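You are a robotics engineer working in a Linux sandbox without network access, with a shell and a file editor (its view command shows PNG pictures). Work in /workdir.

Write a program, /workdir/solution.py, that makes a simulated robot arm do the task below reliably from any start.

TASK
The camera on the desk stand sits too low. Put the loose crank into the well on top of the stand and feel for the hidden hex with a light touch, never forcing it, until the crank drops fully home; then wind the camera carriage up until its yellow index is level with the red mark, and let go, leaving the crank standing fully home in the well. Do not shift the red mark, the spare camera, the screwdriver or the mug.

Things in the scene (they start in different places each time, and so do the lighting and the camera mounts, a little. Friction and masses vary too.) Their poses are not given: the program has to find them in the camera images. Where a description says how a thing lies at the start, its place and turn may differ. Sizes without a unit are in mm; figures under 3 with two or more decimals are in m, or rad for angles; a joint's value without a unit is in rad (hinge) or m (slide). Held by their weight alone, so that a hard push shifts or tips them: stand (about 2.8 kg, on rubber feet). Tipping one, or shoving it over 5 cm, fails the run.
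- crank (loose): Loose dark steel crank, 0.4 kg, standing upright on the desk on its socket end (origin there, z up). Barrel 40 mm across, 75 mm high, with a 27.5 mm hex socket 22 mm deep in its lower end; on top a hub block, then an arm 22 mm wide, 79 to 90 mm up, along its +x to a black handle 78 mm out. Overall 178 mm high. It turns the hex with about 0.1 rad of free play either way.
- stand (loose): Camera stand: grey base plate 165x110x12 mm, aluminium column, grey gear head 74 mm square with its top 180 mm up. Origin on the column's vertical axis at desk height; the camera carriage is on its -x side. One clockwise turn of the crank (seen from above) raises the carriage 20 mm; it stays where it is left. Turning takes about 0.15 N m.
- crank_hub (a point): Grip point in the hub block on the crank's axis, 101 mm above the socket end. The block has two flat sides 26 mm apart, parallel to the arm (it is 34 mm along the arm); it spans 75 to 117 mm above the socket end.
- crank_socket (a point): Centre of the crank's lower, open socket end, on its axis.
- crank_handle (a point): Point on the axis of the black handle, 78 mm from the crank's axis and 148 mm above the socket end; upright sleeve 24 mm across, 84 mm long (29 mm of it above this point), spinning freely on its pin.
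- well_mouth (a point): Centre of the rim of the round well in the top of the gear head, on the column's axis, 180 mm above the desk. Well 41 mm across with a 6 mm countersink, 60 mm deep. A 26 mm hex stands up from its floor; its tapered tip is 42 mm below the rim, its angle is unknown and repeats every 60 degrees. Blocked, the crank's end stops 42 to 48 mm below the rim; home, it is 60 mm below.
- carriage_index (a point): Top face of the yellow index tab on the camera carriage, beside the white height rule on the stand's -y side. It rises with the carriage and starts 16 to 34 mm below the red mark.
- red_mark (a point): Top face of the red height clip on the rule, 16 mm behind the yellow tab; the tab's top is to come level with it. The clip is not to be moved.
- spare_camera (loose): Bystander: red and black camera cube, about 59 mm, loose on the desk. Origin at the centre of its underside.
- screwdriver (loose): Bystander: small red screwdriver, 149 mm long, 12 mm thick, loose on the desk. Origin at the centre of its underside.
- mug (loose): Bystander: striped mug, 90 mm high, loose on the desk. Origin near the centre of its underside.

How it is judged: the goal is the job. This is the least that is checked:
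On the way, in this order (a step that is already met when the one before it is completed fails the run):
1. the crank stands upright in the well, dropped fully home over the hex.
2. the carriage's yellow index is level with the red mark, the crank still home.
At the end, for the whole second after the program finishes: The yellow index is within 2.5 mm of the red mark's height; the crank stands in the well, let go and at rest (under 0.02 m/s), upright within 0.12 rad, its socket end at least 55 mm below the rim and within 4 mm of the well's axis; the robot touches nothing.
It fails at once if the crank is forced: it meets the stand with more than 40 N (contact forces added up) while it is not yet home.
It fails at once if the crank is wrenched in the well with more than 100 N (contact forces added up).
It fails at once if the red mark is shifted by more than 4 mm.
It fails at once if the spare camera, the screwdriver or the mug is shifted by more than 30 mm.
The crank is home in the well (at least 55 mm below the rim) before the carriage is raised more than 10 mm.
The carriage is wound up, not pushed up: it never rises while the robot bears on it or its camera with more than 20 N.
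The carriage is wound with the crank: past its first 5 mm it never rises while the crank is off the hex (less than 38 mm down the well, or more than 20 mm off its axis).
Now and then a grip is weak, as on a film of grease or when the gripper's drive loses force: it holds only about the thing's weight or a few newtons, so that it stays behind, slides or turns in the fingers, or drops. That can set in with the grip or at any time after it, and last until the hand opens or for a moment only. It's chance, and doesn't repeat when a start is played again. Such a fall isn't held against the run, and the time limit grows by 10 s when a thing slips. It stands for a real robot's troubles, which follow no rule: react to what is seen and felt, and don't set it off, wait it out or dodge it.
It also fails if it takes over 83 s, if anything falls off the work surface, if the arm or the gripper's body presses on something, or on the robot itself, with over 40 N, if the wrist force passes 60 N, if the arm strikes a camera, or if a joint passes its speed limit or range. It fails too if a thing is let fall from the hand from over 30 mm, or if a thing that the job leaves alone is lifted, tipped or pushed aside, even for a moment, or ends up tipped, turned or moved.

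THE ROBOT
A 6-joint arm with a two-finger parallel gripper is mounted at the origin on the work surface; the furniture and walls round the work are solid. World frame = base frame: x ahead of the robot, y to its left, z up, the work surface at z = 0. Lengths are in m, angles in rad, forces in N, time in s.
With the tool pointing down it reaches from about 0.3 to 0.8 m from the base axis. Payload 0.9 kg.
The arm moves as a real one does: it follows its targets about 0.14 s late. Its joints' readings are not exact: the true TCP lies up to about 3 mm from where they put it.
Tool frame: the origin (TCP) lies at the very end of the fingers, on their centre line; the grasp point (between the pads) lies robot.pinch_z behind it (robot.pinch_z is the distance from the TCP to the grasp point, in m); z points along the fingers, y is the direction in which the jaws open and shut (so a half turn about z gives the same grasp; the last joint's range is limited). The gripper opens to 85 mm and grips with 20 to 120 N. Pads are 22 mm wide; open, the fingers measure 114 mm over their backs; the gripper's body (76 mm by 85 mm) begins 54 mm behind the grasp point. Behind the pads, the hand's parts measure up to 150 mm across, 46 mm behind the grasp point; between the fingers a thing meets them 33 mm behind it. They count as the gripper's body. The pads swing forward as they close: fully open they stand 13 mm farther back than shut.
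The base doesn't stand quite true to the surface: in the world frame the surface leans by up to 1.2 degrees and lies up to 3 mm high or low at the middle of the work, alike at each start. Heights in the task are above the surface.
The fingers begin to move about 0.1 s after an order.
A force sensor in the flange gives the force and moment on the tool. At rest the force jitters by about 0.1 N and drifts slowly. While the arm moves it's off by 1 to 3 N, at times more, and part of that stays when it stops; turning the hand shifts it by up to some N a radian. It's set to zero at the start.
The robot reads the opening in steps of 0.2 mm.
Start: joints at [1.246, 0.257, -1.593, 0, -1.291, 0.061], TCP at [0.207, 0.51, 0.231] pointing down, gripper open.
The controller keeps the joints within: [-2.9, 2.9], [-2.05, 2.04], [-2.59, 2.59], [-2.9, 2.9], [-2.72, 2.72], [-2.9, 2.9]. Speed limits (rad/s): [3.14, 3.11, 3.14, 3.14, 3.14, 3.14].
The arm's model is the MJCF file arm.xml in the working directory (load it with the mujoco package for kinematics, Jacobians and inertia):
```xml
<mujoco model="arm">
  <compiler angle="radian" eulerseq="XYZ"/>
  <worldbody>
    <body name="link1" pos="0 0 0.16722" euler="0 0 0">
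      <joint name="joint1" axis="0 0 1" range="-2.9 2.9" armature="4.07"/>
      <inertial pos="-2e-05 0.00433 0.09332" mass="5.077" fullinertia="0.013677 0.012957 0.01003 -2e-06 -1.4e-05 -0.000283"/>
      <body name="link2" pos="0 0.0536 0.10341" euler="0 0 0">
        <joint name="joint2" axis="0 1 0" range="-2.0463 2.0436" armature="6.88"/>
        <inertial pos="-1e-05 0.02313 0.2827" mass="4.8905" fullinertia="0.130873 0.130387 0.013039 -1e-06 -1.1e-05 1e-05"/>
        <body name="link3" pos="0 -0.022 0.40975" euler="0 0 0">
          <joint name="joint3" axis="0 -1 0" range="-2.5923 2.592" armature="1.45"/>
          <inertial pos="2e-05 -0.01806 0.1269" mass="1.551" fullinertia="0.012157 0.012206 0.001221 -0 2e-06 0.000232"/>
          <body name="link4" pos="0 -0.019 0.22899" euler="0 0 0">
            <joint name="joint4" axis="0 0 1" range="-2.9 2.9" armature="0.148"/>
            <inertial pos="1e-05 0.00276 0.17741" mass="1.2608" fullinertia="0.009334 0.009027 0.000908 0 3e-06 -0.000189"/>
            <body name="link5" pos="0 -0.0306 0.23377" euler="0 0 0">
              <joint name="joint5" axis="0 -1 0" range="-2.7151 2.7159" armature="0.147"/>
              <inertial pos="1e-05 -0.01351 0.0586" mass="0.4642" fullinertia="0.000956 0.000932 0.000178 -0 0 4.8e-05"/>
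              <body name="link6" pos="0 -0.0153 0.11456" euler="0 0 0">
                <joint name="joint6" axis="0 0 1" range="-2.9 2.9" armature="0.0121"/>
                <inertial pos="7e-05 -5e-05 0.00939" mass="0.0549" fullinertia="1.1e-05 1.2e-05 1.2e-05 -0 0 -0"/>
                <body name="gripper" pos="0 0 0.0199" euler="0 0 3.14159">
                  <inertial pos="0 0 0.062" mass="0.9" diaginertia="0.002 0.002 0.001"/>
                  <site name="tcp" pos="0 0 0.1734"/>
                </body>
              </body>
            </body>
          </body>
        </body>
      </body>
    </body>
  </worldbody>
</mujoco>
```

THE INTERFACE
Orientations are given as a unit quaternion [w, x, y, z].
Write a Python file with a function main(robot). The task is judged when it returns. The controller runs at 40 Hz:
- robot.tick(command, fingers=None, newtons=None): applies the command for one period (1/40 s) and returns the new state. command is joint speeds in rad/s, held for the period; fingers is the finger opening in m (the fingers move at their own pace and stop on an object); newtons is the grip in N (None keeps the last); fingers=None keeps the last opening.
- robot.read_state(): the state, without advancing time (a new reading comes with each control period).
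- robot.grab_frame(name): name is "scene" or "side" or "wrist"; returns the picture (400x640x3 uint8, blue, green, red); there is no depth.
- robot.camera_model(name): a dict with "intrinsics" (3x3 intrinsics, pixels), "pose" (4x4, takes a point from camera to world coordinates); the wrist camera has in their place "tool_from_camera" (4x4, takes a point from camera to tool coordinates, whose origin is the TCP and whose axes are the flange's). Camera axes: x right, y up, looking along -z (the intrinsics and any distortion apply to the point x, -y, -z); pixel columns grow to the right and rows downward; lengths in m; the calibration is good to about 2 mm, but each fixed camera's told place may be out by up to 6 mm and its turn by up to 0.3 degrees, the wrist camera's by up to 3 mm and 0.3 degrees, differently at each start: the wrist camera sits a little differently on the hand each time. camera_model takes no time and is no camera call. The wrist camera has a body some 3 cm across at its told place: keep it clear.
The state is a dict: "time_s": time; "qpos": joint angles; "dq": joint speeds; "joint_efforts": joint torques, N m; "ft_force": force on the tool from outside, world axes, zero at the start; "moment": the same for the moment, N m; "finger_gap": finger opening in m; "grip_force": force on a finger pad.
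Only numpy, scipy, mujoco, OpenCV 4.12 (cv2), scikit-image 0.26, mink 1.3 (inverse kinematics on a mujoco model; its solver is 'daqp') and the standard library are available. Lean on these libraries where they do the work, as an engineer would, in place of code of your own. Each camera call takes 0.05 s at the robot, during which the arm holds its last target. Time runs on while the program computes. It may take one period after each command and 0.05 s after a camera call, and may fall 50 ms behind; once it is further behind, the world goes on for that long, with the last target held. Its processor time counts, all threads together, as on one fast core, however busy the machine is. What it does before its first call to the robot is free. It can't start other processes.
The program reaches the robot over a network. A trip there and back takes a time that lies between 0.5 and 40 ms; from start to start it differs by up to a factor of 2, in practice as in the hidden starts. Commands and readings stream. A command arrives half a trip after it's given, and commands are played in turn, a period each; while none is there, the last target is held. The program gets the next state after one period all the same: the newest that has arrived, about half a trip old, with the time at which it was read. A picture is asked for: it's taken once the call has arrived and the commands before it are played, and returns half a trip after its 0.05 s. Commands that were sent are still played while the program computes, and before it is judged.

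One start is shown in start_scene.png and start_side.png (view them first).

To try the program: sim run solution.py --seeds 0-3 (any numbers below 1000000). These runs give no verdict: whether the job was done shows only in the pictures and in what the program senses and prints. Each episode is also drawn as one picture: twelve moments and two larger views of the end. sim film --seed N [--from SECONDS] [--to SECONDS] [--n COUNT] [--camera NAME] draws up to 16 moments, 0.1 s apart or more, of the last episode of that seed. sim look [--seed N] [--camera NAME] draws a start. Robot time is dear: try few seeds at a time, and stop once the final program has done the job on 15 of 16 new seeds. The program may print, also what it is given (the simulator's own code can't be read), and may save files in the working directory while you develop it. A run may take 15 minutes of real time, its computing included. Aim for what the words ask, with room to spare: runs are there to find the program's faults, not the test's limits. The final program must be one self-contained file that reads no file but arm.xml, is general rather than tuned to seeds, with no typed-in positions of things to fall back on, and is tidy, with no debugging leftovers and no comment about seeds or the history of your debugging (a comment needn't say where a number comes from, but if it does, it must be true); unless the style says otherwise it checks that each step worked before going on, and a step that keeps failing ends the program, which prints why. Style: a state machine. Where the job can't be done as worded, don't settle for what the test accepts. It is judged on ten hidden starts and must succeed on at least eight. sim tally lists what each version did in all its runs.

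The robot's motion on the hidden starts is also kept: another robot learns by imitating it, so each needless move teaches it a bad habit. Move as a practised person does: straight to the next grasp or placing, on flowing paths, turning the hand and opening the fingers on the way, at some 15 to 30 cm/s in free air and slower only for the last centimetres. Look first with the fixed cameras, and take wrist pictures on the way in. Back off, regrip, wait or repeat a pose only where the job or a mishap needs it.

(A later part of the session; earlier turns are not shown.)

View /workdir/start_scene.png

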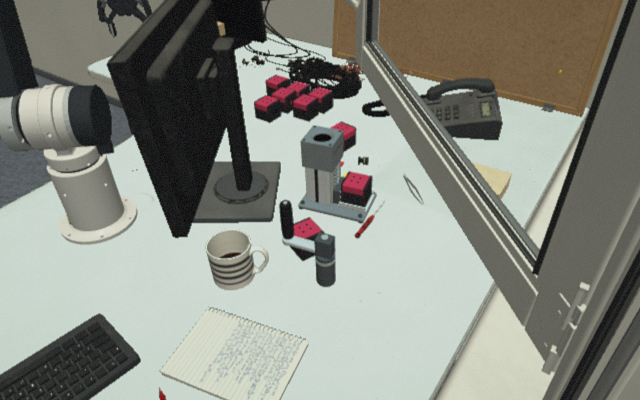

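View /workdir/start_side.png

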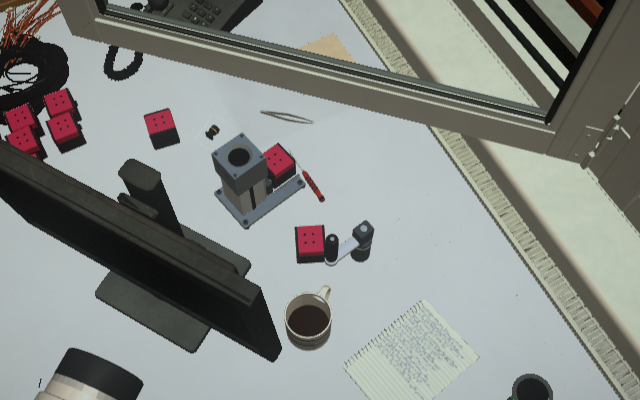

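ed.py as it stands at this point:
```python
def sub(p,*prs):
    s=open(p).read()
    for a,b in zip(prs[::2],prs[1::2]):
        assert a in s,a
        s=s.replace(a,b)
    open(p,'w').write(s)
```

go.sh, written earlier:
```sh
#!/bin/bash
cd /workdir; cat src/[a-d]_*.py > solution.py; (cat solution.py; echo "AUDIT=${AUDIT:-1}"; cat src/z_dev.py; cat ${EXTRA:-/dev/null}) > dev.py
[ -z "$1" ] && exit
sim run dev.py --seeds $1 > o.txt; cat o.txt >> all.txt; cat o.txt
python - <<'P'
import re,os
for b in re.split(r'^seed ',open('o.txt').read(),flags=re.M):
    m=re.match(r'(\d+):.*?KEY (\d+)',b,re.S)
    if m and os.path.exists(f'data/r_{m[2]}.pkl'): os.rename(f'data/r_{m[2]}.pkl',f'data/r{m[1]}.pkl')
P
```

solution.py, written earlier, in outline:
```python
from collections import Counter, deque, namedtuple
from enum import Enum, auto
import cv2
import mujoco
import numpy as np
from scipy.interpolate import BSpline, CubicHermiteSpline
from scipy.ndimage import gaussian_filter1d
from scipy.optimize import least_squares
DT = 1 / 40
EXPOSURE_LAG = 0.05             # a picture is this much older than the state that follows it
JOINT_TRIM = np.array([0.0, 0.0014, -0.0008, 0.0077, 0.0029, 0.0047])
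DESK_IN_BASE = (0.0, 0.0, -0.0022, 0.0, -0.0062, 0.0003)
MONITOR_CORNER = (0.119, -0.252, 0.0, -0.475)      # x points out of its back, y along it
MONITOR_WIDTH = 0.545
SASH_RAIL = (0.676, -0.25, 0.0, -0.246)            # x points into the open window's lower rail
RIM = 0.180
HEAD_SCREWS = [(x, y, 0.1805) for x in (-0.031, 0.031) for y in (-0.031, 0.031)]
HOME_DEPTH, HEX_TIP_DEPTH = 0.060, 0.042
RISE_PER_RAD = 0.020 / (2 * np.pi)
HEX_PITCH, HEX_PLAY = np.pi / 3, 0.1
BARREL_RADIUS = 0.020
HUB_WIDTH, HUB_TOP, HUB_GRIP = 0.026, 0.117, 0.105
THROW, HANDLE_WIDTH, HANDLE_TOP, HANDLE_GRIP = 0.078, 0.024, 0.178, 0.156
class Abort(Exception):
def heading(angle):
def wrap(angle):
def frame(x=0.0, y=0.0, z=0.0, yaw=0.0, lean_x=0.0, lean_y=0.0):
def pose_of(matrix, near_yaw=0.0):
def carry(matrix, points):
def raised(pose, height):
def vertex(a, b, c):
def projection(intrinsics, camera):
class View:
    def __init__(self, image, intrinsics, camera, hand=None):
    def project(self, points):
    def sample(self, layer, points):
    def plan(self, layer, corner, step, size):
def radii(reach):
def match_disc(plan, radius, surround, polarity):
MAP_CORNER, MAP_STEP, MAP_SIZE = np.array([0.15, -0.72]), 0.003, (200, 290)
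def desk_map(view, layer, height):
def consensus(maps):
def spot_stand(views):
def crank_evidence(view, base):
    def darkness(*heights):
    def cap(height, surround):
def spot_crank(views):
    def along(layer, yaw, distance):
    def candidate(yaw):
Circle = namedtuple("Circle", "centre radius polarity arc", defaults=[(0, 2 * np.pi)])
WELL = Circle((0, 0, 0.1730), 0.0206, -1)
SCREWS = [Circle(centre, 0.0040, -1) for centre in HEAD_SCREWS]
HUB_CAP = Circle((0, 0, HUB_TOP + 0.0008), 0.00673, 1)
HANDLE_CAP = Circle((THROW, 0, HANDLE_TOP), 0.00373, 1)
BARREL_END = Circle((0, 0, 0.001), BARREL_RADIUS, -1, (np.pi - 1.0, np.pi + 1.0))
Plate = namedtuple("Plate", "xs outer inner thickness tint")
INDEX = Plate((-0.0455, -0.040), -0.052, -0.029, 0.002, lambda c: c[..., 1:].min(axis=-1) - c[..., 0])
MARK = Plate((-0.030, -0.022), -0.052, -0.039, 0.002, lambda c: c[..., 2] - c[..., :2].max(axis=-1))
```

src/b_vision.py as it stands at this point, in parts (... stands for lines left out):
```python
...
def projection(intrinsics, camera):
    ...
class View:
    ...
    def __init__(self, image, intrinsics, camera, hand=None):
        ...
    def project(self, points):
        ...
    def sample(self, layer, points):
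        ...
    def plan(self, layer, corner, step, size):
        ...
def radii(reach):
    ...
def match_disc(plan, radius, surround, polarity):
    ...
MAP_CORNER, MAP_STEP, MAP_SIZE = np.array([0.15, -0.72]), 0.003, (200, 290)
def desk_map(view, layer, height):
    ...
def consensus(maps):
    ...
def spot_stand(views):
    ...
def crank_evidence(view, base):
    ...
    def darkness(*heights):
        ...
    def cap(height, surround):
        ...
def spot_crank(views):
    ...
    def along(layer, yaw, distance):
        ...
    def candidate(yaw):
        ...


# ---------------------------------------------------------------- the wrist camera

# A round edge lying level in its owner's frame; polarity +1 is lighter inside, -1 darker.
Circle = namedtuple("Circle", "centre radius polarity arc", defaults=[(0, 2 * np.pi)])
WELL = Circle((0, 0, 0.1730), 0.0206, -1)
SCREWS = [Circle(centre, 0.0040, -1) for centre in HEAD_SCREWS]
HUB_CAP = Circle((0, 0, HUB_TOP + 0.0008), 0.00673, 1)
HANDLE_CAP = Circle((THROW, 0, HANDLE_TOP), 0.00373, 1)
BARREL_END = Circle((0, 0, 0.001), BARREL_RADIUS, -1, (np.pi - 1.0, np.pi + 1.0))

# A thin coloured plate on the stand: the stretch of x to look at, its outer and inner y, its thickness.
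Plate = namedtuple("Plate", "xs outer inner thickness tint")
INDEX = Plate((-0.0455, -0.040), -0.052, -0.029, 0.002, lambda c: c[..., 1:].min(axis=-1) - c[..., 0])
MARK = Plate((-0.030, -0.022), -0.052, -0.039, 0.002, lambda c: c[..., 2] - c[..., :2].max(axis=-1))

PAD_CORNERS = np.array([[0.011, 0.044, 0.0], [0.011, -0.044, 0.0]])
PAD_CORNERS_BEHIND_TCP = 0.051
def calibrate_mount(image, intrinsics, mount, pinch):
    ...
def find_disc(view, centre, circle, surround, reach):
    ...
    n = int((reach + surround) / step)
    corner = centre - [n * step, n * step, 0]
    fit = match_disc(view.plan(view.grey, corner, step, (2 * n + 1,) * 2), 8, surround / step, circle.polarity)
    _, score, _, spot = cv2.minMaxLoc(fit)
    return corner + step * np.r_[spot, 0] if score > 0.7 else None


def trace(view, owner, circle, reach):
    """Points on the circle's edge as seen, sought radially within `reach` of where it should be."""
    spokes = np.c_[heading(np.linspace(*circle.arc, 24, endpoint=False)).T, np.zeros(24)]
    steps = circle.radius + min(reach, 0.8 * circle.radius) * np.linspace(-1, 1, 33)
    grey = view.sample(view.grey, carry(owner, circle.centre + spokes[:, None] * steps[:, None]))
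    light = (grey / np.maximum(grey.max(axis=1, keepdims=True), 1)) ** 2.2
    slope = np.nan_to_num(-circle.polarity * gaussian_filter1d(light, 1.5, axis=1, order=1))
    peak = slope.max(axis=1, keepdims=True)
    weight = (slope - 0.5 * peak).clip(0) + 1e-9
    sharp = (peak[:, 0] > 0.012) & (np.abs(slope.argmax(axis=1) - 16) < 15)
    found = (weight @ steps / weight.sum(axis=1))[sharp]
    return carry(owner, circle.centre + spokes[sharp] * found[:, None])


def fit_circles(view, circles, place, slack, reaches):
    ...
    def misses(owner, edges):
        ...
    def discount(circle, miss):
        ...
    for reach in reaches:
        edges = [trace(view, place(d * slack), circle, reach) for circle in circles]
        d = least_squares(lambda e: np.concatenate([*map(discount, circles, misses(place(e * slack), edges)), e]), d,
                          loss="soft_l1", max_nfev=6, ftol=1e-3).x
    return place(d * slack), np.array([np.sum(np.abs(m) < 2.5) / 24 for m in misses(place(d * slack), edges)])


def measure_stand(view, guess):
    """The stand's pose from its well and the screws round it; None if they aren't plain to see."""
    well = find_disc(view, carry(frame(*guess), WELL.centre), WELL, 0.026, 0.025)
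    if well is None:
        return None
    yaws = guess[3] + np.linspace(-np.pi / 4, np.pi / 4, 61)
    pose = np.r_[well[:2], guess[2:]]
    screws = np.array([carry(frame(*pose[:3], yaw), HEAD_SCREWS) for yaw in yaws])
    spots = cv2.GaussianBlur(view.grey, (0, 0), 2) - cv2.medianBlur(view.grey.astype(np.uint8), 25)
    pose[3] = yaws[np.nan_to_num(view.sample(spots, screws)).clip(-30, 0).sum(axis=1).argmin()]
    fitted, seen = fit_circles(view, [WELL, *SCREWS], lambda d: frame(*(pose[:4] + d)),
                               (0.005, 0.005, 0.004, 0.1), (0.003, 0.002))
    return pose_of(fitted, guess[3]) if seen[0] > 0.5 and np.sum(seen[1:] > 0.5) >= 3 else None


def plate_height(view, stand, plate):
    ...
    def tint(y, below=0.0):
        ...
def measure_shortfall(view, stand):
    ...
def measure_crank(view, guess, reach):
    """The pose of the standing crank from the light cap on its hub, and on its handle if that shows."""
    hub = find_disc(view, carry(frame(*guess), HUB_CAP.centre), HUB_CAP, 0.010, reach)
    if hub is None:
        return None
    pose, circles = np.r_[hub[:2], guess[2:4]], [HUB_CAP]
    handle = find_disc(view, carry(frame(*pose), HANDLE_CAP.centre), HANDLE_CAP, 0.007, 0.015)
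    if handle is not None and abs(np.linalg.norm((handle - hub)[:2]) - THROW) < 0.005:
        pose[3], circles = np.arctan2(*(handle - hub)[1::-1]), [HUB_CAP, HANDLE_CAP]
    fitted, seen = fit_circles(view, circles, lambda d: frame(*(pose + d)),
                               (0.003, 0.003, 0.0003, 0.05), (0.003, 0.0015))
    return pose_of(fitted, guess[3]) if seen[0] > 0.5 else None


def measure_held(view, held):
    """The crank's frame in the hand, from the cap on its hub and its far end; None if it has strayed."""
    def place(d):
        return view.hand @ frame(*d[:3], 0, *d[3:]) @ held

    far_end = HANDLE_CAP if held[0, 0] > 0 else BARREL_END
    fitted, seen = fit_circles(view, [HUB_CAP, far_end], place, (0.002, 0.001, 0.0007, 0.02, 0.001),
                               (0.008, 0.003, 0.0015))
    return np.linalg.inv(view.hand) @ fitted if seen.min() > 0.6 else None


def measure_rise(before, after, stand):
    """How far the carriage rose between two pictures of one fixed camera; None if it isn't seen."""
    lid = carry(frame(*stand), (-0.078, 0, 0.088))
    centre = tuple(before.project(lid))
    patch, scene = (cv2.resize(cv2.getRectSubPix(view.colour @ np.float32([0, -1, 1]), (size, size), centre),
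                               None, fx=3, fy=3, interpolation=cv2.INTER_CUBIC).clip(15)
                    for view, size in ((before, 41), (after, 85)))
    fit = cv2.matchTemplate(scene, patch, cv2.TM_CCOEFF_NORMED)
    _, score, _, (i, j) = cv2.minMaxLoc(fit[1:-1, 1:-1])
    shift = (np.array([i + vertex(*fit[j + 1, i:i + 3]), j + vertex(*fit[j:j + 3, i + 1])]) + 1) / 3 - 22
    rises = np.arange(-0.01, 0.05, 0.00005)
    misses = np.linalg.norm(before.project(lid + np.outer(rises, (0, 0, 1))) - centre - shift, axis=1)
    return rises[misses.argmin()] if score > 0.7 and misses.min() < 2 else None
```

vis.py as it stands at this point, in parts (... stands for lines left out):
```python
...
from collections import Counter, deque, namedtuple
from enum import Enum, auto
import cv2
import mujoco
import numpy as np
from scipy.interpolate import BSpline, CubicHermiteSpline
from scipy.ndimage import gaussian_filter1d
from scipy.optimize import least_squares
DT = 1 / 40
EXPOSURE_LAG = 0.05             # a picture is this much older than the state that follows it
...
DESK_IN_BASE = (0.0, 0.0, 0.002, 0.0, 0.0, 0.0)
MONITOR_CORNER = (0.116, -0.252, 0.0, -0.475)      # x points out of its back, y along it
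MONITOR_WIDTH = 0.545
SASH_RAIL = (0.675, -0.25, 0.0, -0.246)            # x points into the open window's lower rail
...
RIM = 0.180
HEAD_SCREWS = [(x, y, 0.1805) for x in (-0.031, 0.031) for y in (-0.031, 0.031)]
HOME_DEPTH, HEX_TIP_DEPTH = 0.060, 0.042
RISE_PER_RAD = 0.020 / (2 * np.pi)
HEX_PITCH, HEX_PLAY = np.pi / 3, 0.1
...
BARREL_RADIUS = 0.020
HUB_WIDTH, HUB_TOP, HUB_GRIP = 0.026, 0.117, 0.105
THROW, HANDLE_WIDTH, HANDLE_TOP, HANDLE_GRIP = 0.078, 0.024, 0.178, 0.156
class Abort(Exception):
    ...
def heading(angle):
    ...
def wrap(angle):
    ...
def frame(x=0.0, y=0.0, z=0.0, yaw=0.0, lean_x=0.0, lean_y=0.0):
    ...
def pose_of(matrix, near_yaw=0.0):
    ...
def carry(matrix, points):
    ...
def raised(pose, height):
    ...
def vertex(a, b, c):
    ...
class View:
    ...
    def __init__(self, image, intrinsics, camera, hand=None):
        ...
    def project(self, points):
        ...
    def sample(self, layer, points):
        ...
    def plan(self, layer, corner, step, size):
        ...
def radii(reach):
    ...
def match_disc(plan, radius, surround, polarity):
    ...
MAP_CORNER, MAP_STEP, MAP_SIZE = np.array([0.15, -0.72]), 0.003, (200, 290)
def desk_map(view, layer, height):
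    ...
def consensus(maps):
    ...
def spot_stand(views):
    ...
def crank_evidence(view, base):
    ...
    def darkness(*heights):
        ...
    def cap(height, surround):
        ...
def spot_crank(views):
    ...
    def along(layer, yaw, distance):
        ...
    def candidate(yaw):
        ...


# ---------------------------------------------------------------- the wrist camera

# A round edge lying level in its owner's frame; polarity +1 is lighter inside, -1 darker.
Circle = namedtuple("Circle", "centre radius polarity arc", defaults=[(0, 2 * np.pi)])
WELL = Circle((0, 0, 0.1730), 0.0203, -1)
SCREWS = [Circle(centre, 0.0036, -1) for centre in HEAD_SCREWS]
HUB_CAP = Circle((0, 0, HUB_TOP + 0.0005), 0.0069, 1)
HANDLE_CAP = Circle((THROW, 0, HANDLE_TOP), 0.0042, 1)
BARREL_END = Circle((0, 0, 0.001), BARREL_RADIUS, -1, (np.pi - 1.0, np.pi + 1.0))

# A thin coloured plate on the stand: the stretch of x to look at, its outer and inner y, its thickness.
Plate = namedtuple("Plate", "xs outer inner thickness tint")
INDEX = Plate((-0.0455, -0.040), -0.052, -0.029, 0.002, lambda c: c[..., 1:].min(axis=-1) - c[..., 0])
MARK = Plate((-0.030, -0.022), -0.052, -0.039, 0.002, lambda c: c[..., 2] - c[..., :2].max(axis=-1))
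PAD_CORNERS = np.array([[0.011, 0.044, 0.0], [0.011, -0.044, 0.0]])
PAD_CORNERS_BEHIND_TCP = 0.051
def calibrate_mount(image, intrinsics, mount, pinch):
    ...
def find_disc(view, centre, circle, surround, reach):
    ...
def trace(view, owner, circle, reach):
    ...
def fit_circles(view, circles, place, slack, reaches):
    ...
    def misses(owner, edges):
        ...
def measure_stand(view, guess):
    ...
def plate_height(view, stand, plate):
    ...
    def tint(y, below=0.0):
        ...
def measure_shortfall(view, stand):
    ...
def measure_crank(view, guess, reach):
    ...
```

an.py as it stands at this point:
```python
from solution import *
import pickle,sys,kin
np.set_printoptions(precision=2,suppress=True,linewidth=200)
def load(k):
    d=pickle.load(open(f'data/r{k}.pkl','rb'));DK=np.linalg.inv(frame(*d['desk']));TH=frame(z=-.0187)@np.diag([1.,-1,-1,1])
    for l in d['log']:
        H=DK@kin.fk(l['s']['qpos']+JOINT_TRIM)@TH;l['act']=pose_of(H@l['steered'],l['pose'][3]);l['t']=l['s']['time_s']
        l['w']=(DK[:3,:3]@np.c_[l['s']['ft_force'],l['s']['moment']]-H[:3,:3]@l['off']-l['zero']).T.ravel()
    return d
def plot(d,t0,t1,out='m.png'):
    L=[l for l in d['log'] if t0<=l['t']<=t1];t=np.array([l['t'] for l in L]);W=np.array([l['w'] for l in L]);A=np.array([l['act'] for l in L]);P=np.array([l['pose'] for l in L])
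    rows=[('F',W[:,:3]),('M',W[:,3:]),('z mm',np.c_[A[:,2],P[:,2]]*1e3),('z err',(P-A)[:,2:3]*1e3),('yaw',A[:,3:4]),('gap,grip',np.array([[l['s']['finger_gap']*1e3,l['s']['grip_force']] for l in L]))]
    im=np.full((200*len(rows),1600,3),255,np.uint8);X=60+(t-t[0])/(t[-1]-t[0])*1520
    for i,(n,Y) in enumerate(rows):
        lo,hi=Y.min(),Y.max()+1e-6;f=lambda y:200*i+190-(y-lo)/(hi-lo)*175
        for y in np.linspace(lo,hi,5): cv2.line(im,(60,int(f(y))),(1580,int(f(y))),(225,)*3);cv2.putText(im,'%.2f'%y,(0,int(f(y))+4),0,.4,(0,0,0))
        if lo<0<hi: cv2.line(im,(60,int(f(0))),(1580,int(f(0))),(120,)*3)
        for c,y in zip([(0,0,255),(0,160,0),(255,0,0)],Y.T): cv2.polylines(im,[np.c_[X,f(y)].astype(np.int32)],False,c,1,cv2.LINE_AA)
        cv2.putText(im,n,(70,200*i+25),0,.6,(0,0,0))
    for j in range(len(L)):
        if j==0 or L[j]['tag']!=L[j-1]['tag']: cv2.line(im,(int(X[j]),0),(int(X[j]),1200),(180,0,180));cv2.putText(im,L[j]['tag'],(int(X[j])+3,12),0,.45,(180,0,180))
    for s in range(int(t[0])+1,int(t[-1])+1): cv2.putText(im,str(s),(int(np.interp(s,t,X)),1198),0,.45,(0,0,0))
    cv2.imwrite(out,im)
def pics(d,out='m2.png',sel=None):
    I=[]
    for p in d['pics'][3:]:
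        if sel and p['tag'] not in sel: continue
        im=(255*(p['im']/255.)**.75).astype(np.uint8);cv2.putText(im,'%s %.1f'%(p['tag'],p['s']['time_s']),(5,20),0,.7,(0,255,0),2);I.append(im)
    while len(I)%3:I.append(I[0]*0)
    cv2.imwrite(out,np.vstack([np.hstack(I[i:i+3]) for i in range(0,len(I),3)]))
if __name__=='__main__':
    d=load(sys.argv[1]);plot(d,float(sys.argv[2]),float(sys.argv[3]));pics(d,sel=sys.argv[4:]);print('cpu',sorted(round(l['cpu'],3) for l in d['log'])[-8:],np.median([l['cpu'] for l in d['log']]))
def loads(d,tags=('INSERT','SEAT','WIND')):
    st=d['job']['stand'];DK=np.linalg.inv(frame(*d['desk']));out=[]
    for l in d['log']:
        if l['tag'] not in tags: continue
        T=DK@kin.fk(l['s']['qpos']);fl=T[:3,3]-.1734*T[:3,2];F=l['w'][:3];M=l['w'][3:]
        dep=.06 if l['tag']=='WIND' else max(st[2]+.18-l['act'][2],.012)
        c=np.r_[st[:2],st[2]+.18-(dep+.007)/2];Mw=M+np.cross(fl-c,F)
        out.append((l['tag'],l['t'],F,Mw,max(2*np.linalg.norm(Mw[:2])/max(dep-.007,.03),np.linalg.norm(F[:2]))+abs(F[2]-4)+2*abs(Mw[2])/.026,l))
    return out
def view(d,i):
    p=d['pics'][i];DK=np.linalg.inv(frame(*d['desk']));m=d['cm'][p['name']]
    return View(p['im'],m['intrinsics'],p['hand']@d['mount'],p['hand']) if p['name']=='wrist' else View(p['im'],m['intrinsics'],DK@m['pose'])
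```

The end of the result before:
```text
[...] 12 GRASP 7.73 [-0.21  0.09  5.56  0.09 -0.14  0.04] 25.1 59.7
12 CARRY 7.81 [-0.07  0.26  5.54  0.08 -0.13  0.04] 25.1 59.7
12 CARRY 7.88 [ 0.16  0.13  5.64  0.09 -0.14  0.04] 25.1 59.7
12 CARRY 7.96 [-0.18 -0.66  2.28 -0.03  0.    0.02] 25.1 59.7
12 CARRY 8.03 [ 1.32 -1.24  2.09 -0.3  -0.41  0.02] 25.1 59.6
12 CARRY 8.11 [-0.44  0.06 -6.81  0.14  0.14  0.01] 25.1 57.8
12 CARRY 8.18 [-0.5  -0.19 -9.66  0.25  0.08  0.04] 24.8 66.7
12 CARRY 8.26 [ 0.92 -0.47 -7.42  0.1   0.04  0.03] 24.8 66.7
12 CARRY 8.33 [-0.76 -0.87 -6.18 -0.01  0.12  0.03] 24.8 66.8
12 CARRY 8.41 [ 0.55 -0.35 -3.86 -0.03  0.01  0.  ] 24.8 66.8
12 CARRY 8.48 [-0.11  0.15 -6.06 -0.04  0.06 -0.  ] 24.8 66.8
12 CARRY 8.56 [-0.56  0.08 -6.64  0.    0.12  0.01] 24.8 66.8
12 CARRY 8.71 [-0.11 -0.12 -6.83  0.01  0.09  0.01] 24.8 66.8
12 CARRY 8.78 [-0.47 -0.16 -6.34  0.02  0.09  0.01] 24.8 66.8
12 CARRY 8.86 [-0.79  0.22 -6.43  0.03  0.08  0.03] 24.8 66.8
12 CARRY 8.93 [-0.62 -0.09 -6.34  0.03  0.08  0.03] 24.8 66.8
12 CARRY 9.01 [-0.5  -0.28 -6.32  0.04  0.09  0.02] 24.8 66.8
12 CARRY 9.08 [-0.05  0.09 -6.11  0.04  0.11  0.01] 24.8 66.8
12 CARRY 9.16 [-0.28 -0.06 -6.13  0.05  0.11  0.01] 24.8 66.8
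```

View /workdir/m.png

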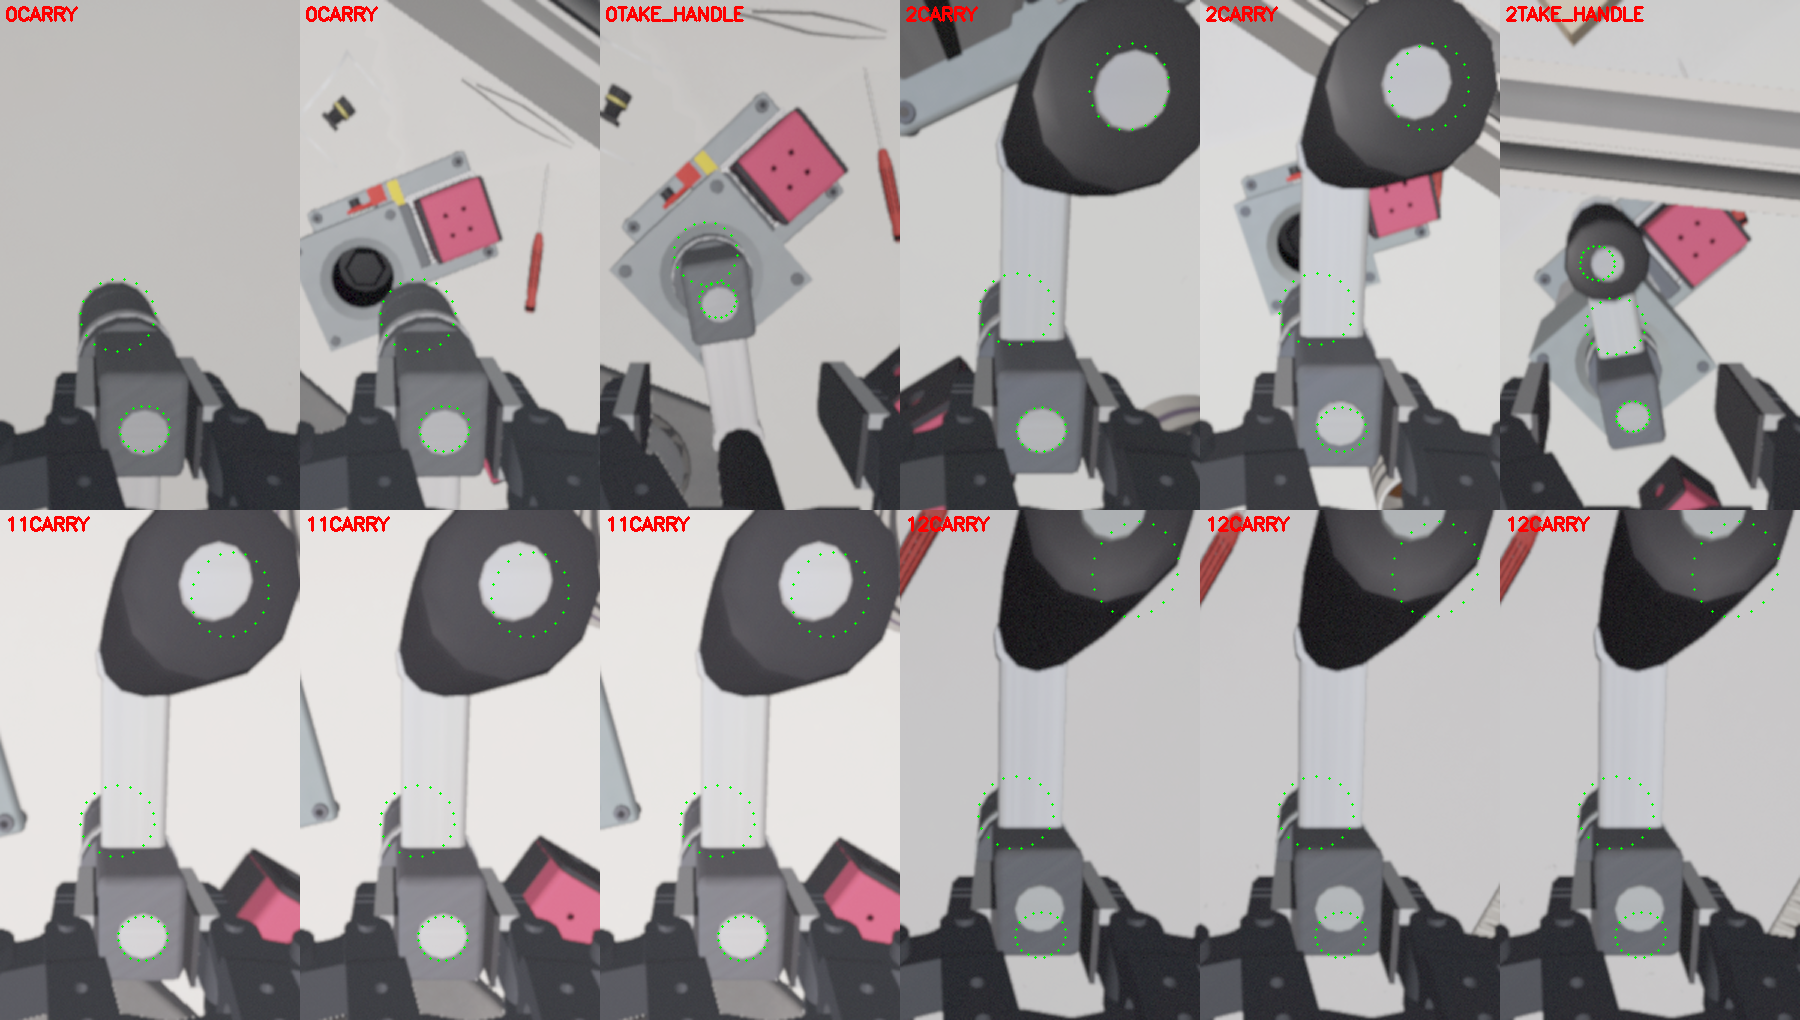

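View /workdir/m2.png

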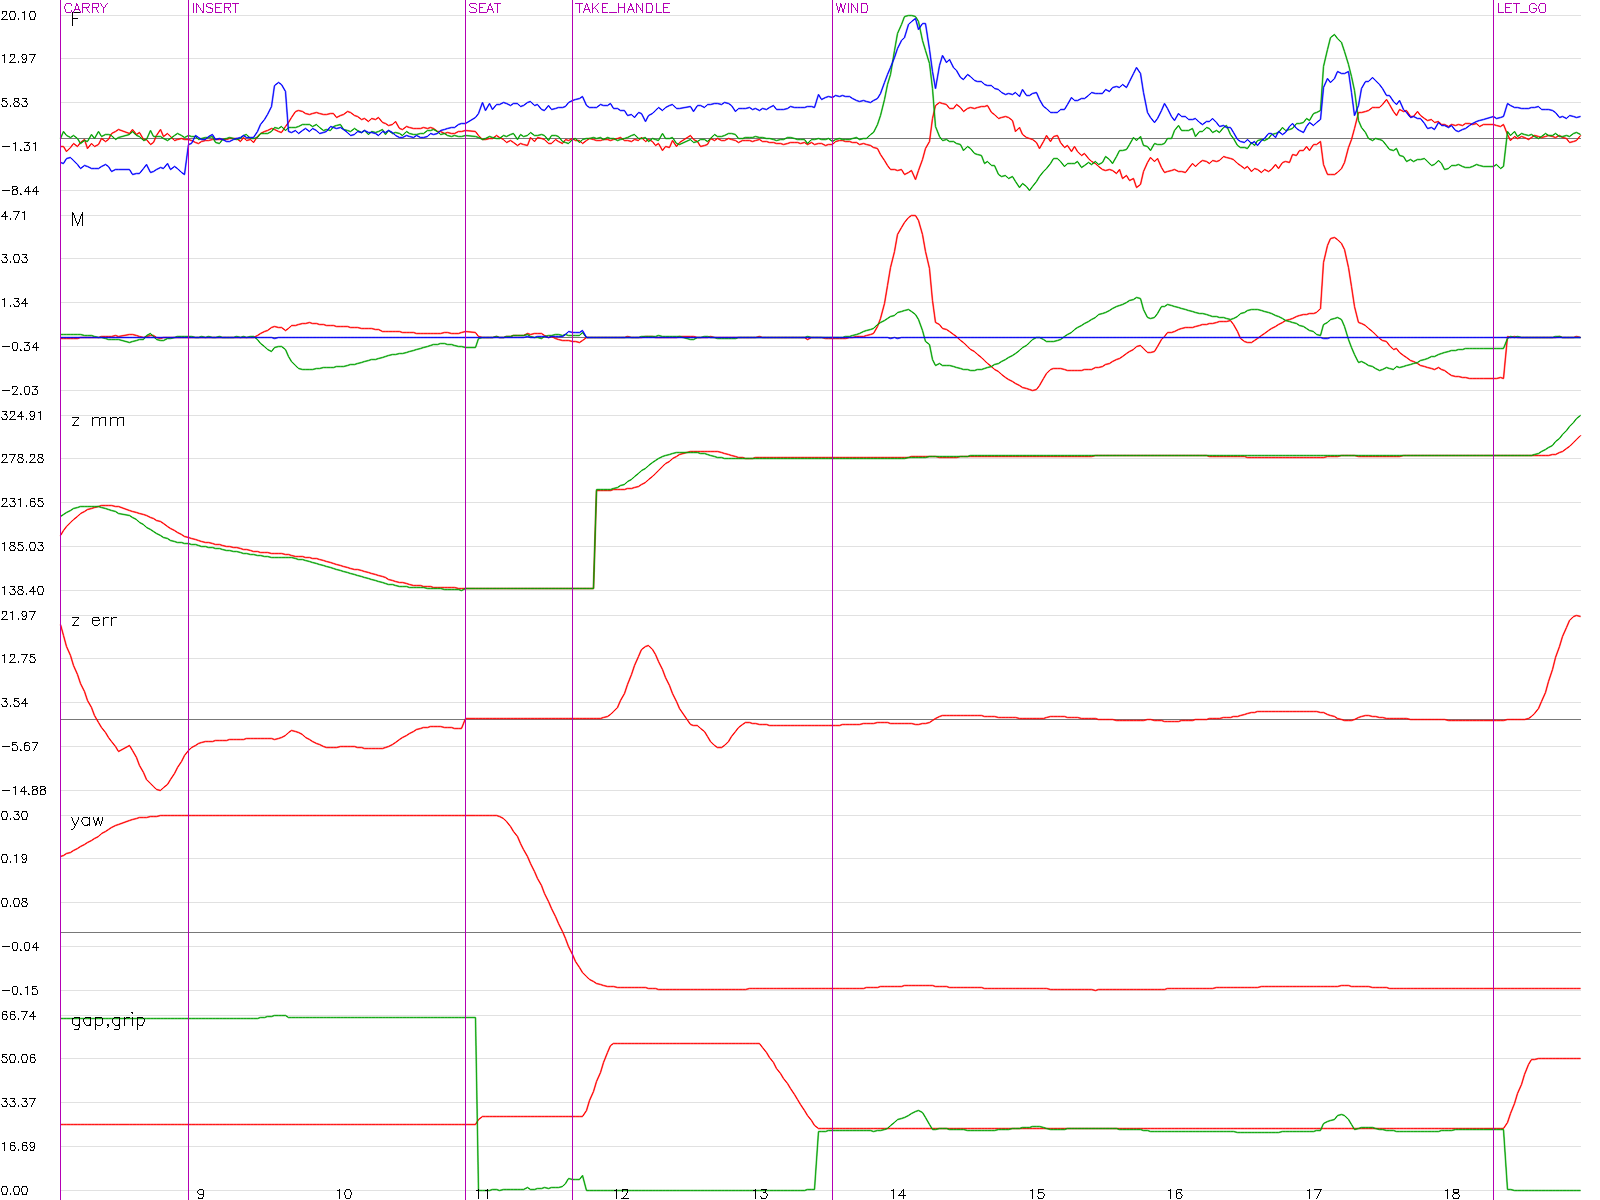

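```bash
cd /workdir; python - <<'E'
from an import *
for k,a,b in ((2,7.2,8.7),(12,7.85,8.25)):
  L=load(k)['log']
  for p,l in zip(L,L[1:]):
    if a<l['t']<b and (k==12 or abs(l['s']['grip_force']-p['s']['grip_force'])>.3 or l['w'][2]>-3.2 or l['w'][2]<-8): print(k,'%.3f'%l['t'],l['w'],round(l['s']['finger_gap']*1e3,1),round(l['s']['grip_force'],1),round(l['act'][2]*1e3,1))
import solution as S
f=S.fit_circles
def g(*a): r=f(*a);print('   seen',r[1]);return r
S.fit_circles=g
for k in (0,2,11,12):
  d=load(k)
  for i in (3,4,5): print(k,measure_stand(view(d,i),d['job']['stand']) is None)
I=[];J=[]
for k in (0,2,11,12,4,5):
  d=load(k);i=[i for i,p in enumerate(d['pics']) if p['tag']=='CARRY'][0];v=view(d,i);p=d['pics'][i]
  I.append(cv2.resize((255*(p['im'][170:260,300:380]/255.)**.6).astype(np.uint8),None,fx=4,fy=4,interpolation=cv2.INTER_CUBIC))
  v=view(d,4);s=d['job']['stand'];J.append(cv2.resize(v.plan(d['pics'][4]['im'],(s[0]-.048,s[1]-.048,s[2]+.1805),.0003,(320,320)),None,fx=1,fy=1))
cv2.imwrite('m.png',np.vstack([np.hstack(I),np.hstack(J)]))
d=load(0);i=8;v=view(d,i);C=v.hand@measure_held(v,d['pics'][i]['steered']);z=np.arange(-.004,.08,.001)
for a in (np.pi,np.pi-1.2):
  print([(round(zz*1e3),int(g)) for zz,g in zip(z,v.sample(v.grey,carry(C,np.c_[np.full(len(z),.02*np.cos(a)),np.full(len(z),.02*np.sin(a)),z])[None])[0]) if zz<.006 or zz>.052])
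E
```

View /workdir/m.png

```text
2 7.492 [-0.23 -0.16 -6.23 -0.45 -0.05  0.  ] 25.1 58.7 61.6
2 7.517 [ 0.73  1.94 -6.5   0.2  -0.    0.01] 25.1 55.7 67.0
2 7.542 [-3.04  0.38 -8.31  0.01  0.46 -0.01] 24.9 65.4 72.9
12 7.858 [ 0.    0.09  5.56  0.09 -0.13  0.03] 25.1 59.7 3.5
12 7.883 [ 0.16  0.13  5.64  0.09 -0.14  0.04] 25.1 59.7 3.5
12 7.908 [-0.03 -0.01  5.72  0.09 -0.13  0.03] 25.1 59.7 3.5
12 7.933 [-2.54  1.12  5.06  0.33  0.54  0.11] 25.1 59.8 3.5
12 7.958 [-0.18 -0.66  2.28 -0.03  0.    0.02] 25.1 59.7 3.4
12 7.983 [-0.34 -0.4   3.05 -0.02  0.04  0.02] 25.1 59.7 3.4
12 8.008 [ 0.57 -0.75  2.76 -0.09 -0.09  0.01] 25.1 59.7 3.5
12 8.033 [ 1.32 -1.24  2.09 -0.3  -0.41  0.02] 25.1 59.6 3.4
12 8.058 [ 1.34 -2.09 -0.61 -0.31 -0.4   0.03] 25.1 59.5 3.4
12 8.083 [ 0.4  -0.82 -5.87 -0.08 -0.14  0.03] 25.1 58.8 3.5
12 8.108 [-0.44  0.06 -6.81  0.14  0.14  0.01] 25.1 57.8 4.1
12 8.133 [-1.25  0.78 -7.5   0.22  0.2   0.03] 25.1 55.4 5.3
12 8.158 [-1.27  0.87 -7.62  0.19  0.19  0.02] 25.1 50.9 7.5
12 8.183 [-0.5  -0.19 -9.66  0.25  0.08  0.04] 24.8 66.7 10.4
12 8.208 [-0.07  1.71 -8.98  0.04  0.14  0.  ] 24.8 66.8 14.4
12 8.233 [-0.32  0.78 -8.3  -0.1   0.21 -0.01] 24.8 66.8 19.0
   seen [1.   0.71 0.   0.75 0.54]
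0 False
   seen [1.   0.83 0.88 0.75 0.71]
0 False
   seen [0.79 0.38 0.5  0.67 0.5 ]
0 True
2 True
   seen [1.   0.75 0.71 0.62 0.62]
2 False
   seen [0.5  0.46 0.58 0.29 0.58]
2 True
   seen [0.92 0.58 0.58 0.58 0.79]
11 False
   seen [0.71 0.42 0.71 0.5  0.46]
11 True
   seen [0.62 0.62 0.71 0.58 0.71]
11 False
   seen [1.   0.71 0.46 0.79 0.67]
12 False
   seen [1.   0.83 0.96 0.71 0.79]
12 False
   seen [1.   0.33 0.38 0.62 0.62]
12 True
   seen [1.   0.88]
[(-4, 150), (-3, 145), (-2, 140), (-1, 135), (0, 126), (1, 116), (2, 105), (3, 95), (4, 84), (5, 73), (52, 28), (53, 28), (54, 28), (55, 31), (56, 33), (57, 38), (58, 45), (59, 51), (60, 57), (61, 64), (62, 72), (63, 80), (64, 90), (65, 101), (66, 104), (67, 103), (68, 96), (69, 80), (70, 63), (71, 47), (72, 34), (73, 30), (74, 29), (75, 32), (76, 37), (77, 44), (78, 50), (79, 55)]
[(-4, 129), (-3, 129), (-2, 128), (-1, 128), (0, 129), (1, 131), (2, 134), (3, 132), (4, 131), (5, 130), (52, 135), (53, 133), (54, 133), (55, 130), (56, 129), (57, 131), (58, 132), (59, 131), (60, 134), (61, 136), (62, 136), (63, 137), (64, 141), (65, 142), (66, 144), (67, 149), (68, 149), (69, 152), (70, 155), (71, 155), (72, 155), (73, 157), (74, 157), (75, 154), (76, 144), (77, 130), (78, 104), (79, 84)]
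```

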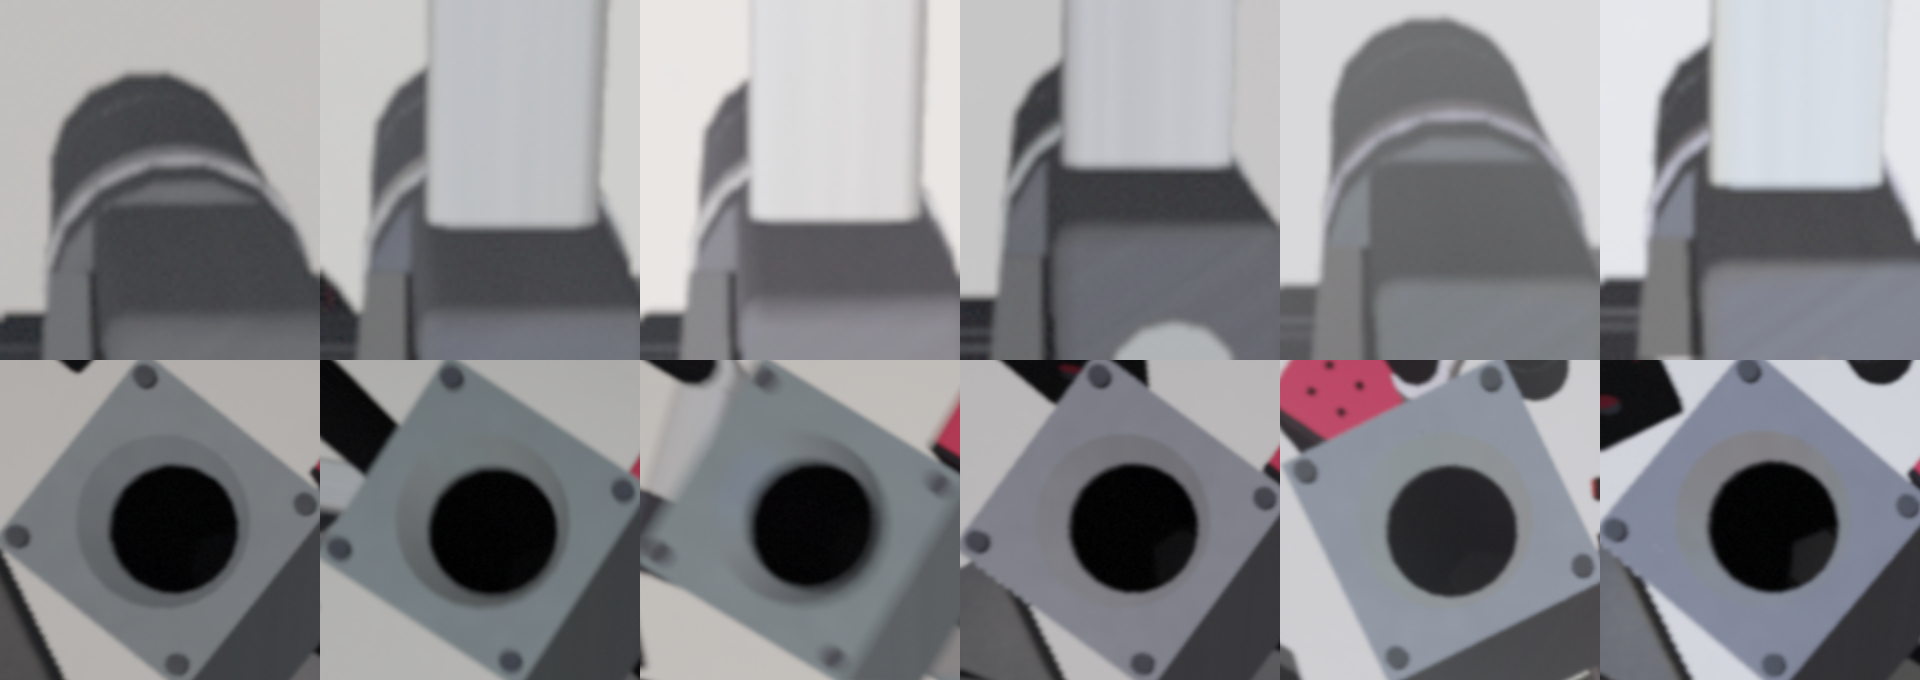

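```bash
cd /workdir; python - <<'E'
from ed import sub
s=open('src/b_vision.py').read()
a=s.index("def trace(");b=s.index("def measure_stand")
s=s[:a]+'''def spokes(circle):
    """Unit vectors from the circle's centre to evenly spaced points on its arc."""
    angles = np.arange(*circle.arc, min(np.pi / 12, 0.0018 / circle.radius))
    return np.c_[heading(angles).T, np.zeros(len(angles))]


def contrast(view, owner, circle, shifts):
    """How plainly the circle shows if its owner's frame is moved by each of `shifts`."""
    inside, outside = (view.sample(view.grey, carry(owner, circle.centre + spokes(circle) * radius) + shifts[:, None])
                       for radius in (circle.radius - 0.0008, circle.radius + 0.0008))
    step = circle.polarity * (inside - outside) / (inside + outside + 20)
    return np.nan_to_num(step).clip(-0.15, 0.15).mean(axis=1) / 0.15


def trace(view, owner, circle, reach):
    """Points on the circle's edge as seen, sought radially within `reach` of where it should be."""
    rays, steps = spokes(circle), circle.radius + reach * np.linspace(-1, 1, 25)
    grey = view.sample(view.grey, carry(owner, circle.centre + rays[:, None] * steps[:, None]))
    light = (grey / np.maximum(grey.max(axis=1, keepdims=True), 1)) ** 2.2
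    slope = np.nan_to_num(-circle.polarity * gaussian_filter1d(light, 1.5, axis=1, order=1))
    peak = slope.max(axis=1, keepdims=True)
    weight = (slope - 0.5 * peak).clip(0) + 1e-9
    sharp = (peak[:, 0] > 0.01) & (np.abs(slope.argmax(axis=1) - 12) < 10)
    found = (weight @ steps / weight.sum(axis=1))[sharp]
    return carry(owner, circle.centre + rays[sharp] * found[:, None])


def fit_circles(view, circles, place, slack, start=0.0):
    """Fit the frame place(d) to the circles' edges; `slack` is how far each d is likely to be from zero.

    Returns the frame and, for each circle, the share of its edge that was found in place.
    """
    def misses(scaled):
        local = np.linalg.inv(place(scaled * slack))
        eye = carry(local, view.eye)
        for circle, points in zip(circles, edges):
            rays = carry(local, points) - eye
            offsets = eye + rays * (circle.centre[2] - eye[2]) / rays[:, 2:] - circle.centre
            yield (np.linalg.norm(offsets, axis=1) - circle.radius) / (0.0025 * np.linalg.norm(rays, axis=1))

    scaled = start / np.asarray(slack)
    for reach in (0.0022, 0.0018):
        edges = [trace(view, place(scaled * slack), circle, reach) for circle in circles]
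        scaled = least_squares(lambda e: np.concatenate([*misses(e), e]), scaled,
                               loss="soft_l1", max_nfev=6, ftol=1e-3).x
    shares = [np.sum(np.abs(miss) < 1.5) / len(spokes(circle)) for circle, miss in zip(circles, misses(scaled))]
    return place(scaled * slack), np.array(shares)


'''+s[b:]
a=s.index("def measure_held");b=s.index("def measure_rise")
s=s[:a]+'''def measure_held(view, held):
    """The crank's frame in the hand, however it has slid or swung between the pads; None if unseen."""
    cap = carry(held, HUB_CAP.centre)
    circles = HANDLE_AHEAD if held[0, 0] > 0 else HANDLE_BEHIND

    def place(d):
        return view.hand @ frame(*(cap + d[:3]), 0, d[3]) @ frame(*-cap) @ held

    def best(pitch, slides, features):
        owner, shifts = place(np.r_[0, 0, 0, pitch]), slides @ view.hand[:3, :3].T
        scores = sum(contrast(view, owner, circle, shifts) for circle in features)
        return scores.max(), np.r_[slides[scores.argmax()], pitch]

    slides = np.mgrid[-0.010:0.0101:0.0005, 0:1, -0.026:0.0101:0.001].reshape(3, -1).T
    slide = best(0, slides, [HUB_CAP])[1][:3]
    sight = cap + slide - carry(np.linalg.inv(view.hand), view.eye)
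    slides = slide + np.outer(np.linspace(-0.024, 0.024, 7), sight)
    _, start = max((best(pitch, slides, circles) for pitch in np.arange(-0.3, 0.3, 0.01)), key=lambda c: c[0])
    fitted, seen = fit_circles(view, circles, place, (0.003, 0.0004, 0.002, 0.05), start)
    return np.linalg.inv(view.hand) @ fitted if seen[0] > 0.7 and seen[1] > 0.5 else None


'''+s[b:]
open('src/b_vision.py','w').write(s)
sub('src/b_vision.py',"0.0040, -1","0.0036, -1","""BARREL_END = Circle((0, 0, 0.001), BARREL_RADIUS, -1, (np.pi - 1.0, np.pi + 1.0))
""","""# What shows of the crank in the hand: the hub's cap, arcs of the light collar and of the socket end, the handle's cap.
HANDLE_BEHIND = [HUB_CAP] + [Circle((0, 0, z), BARREL_RADIUS, -1, (2.2, 4.0)) for z in (0.069, 0.002)]
HANDLE_AHEAD = [HUB_CAP] + [Circle((0, 0, z), BARREL_RADIUS, -1, (0.7, 1.2)) for z in (0.069, 0.002)] + [HANDLE_CAP]
""","(0.005, 0.005, 0.004, 0.1), (0.003, 0.002))","(0.005, 0.005, 0.002, 0.1))","(0.003, 0.003, 0.0003, 0.05), (0.003, 0.0015))","(0.003, 0.003, 0.0003, 0.05))")
sub('an.py',"def view(d,i):\n    p=d['pics'][i];DK=np.linalg.inv(frame(*d['desk']));m=d['cm'][p['name']]\n","""def view(d,i):
    p=d['pics'][i];DK=np.linalg.inv(frame(*DESK_IN_BASE));m=d['cm'][p['name']]
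    if p['name']=='wrist':
        S={l['t']:l['s'] for l in d['log']};S.update({p['s']['time_s']:p['s'] for p in d['pics']});ts=[t for t in sorted(S) if abs(t-p['s']['time_s'])<.2];sp=CubicHermiteSpline(ts,[S[t]['qpos'] for t in ts],[S[t]['dq'] for t in ts])
        p['hand']=DK@kin.fk(sp(p['s']['time_s']-.05)+JOINT_TRIM)@frame(z=-.0187)@np.diag([1.,-1,-1,1])
""")
E
./go.sh; cat > t3.py <<'E'
from an import *
import solution as S,time
f=S.fit_circles;last=[0]
def g(*a): r=f(*a);last[0]=r[1];return r
S.fit_circles=g
for k in sys.argv[1:]:
  d=load(k)
  for i in (3,4,5): v=view(d,i);t=time.process_time();s=measure_stand(v,d['job']['stand']*[1,1,0,1,0,0]);print(k,s if s is None else s[:4]*1e3,last[0],'%.3f'%(time.process_time()-t),s is None or np.round((measure_shortfall(v,s) or 0)*1e3,2))
  for i,p in enumerate(d['pics']):
    if p['tag']=='CARRY':
      v=view(d,i);t=time.process_time();h=measure_held(v,p['steered']);t=time.process_time()-t
      e=h if h is None else np.linalg.inv(p['steered'])@h
      print('      held',round(p['steered'][0,0]),h if h is None else (carry(e,[(0,0,0),(0,0,.117)])*1e3-[[0,0,0],[0,0,117]]).ravel().round(1),h is None or round(e[0,2]*1e3),last[0],'%.3f'%t)
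E
python t3.py 0 2 3 4 5 6 7 11 12
```

```text
0 [ 556.48 -141.9    -0.3  2240.66] [1.   0.88 0.   1.   0.83] 0.038 20.38
0 [ 556.41 -141.93   -0.23 2243.64] [1.   1.   0.83 1.   0.96] 0.033 20.7
0 [ 556.3  -141.78    0.19 2244.93] [1.   1.   0.96 1.   0.83] 0.030 36.0
      held -1 [ 0.9 -0.3 -0.3  1.2 -0.3 -0.3] 2 [1.   0.95 0.85] 0.050
      held -1 [ 1.  -0.3 -0.2  1.1 -0.3 -0.2] 1 [1.   0.95 0.8 ] 0.051
2 None [1.   0.95 0.8 ] 0.001 True
2 [ 582.57 -275.6     0.86 2151.07] [1.   1.   1.   0.92 0.92] 0.032 25.88
2 [ 582.22 -276.      0.24 2155.77] [1.   1.   0.96 0.83 0.92] 0.031 0.0
      held 1 [ 0.4 -0.1  0.1 -0.1 -0.1  0.1] -4 [1. 1. 1. 1.] 0.061
      held 1 [-2.9 -0.  -3.3 -0.  -0.  -3.4] 24 [1. 1. 1. 1.] 0.060
3 [ 552.45 -129.86   -0.01 2449.37] [1.   0.88 0.71 1.   0.83] 0.030 33.44
3 [ 552.53 -129.78    0.22 2449.51] [1.   1.   0.79 1.   0.92] 0.029 33.79
3 [ 552.54 -129.8     0.18 2449.98] [1.   1.   0.92 1.   0.92] 0.030 0.0
      held -1 [ 0.8 -0.1  0.8  1.  -0.1  0.8] 1 [1.   0.95 1.  ] 0.048
      held -1 [ 0.8 -0.1  0.7  1.  -0.1  0.7] 2 [1.   0.95 1.  ] 0.049
4 [ 485.61 -201.77    0.6  2676.84] [1.   0.96 1.   1.   0.92] 0.032 21.14
4 [ 485.51 -201.73    0.62 2677.72] [1.   1.   0.92 1.   0.92] 0.030 21.3
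4 [ 485.25 -201.7     0.3  2678.62] [1.   1.   0.88 0.96 0.88] 0.032 45.56
      held -1 [-3.8 -0.1 -1.5  0.7 -0.1 -1.6] 39 [1.   0.95 1.  ] 0.048
      held -1 [-4.  -0.2 -1.7  0.8 -0.2 -1.8] 41 [1.  0.9 0.7] 0.045
5 [ 532.14 -141.41    1.32 2265.6 ] [1.   0.88 0.   0.96 0.71] 0.033 21.88
5 [ 532.03 -141.72    1.   2269.91] [1.   1.   0.79 0.88 0.79] 0.029 21.41
5 [ 532.03 -141.95    0.12 2269.37] [1.   1.   0.88 0.88 1.  ] 0.030 43.02
      held 1 [ 0.9 -0.1 -0.3  0.5 -0.1 -0.3] -3 [1.   0.83 1.   0.79] 0.056
      held 1 [ 0.7 -0.2 -0.3  0.5 -0.2 -0.3] -2 [1.   1.   1.   0.79] 0.057
6 [ 508.55 -151.83    0.25 2620.  ] [1.   0.88 0.   1.   1.  ] 0.024 29.35
6 [ 508.53 -151.7     0.32 2621.97] [1.   1.   1.   1.   0.92] 0.025 29.86
6 [ 508.41 -151.67    0.25 2620.36] [1.   1.   0.88 0.88 0.96] 0.029 46.39
      held 1 [ 0.1  0.1 -0.8  0.5  0.1 -0.8] 4 [1.   0.83 1.   0.75] 0.039
      held 1 None True [0.67 1.   0.67 0.21] 0.039
7 [ 525.23 -137.77    1.1  2237.4 ] [1.   0.88 0.   1.   0.83] 0.022 21.26
7 [ 524.79 -137.93    0.5  2238.75] [1.   1.   0.96 0.96 0.92] 0.020 21.55
7 [ 524.5  -137.92    0.09 2238.74] [1.   1.   0.88 0.96 1.  ] 0.022 37.41
      held -1 [-1.   0.1 -0.3 -2.1  0.1 -0.3] -9 [1.   0.95 1.  ] 0.038
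      held -1 [-1.2  0.1 -0.5 -2.   0.1 -0.5] -7 [1.   0.95 0.6 ] 0.034
      held -1 [-1.   0.  -0.8 -1.8  0.  -0.8] -7 [1.   0.95 0.75] 0.032
      held -1 [-1.   0.1 -0.8 -1.8  0.1 -0.8] -7 [1.   0.95 0.7 ] 0.032
Traceback (most recent call last):
  File "/workdir/t3.py", line 11, in <module>
    v=view(d,i);t=time.process_time();h=measure_held(v,p['steered']);t=time.process_time()-t
                                        ~~~~~~~~~~~~^^^^^^^^^^^^^^^^
  File "/workdir/solution.py", line 365, in measure_held
    slide = best(0, slides, [HUB_CAP])[1][:3]
            ~~~~^^^^^^^^^^^^^^^^^^^^^^
  File "/workdir/solution.py", line 360, in best
    owner, shifts = place(np.r_[0, 0, 0, pitch]), slides @ view.hand[:3, :3].T
                    ~~~~~^^^^^^^^^^^^^^^^^^^^^^^
  File "/workdir/solution.py", line 357, in place
    return view.hand @ frame(*(cap + d[:3]), 0, d[3]) @ frame(*-cap) @ held
           ~~~~~~~~~~^~~~~~~~~~~~~~~~~~~~~~~~~~~~~~~~
ValueError: matmul: Input operand 0 does not have enough dimensions (has 0, gufunc core with signature (n?,k),(k,m?)->(n?,m?) requires 1)
```

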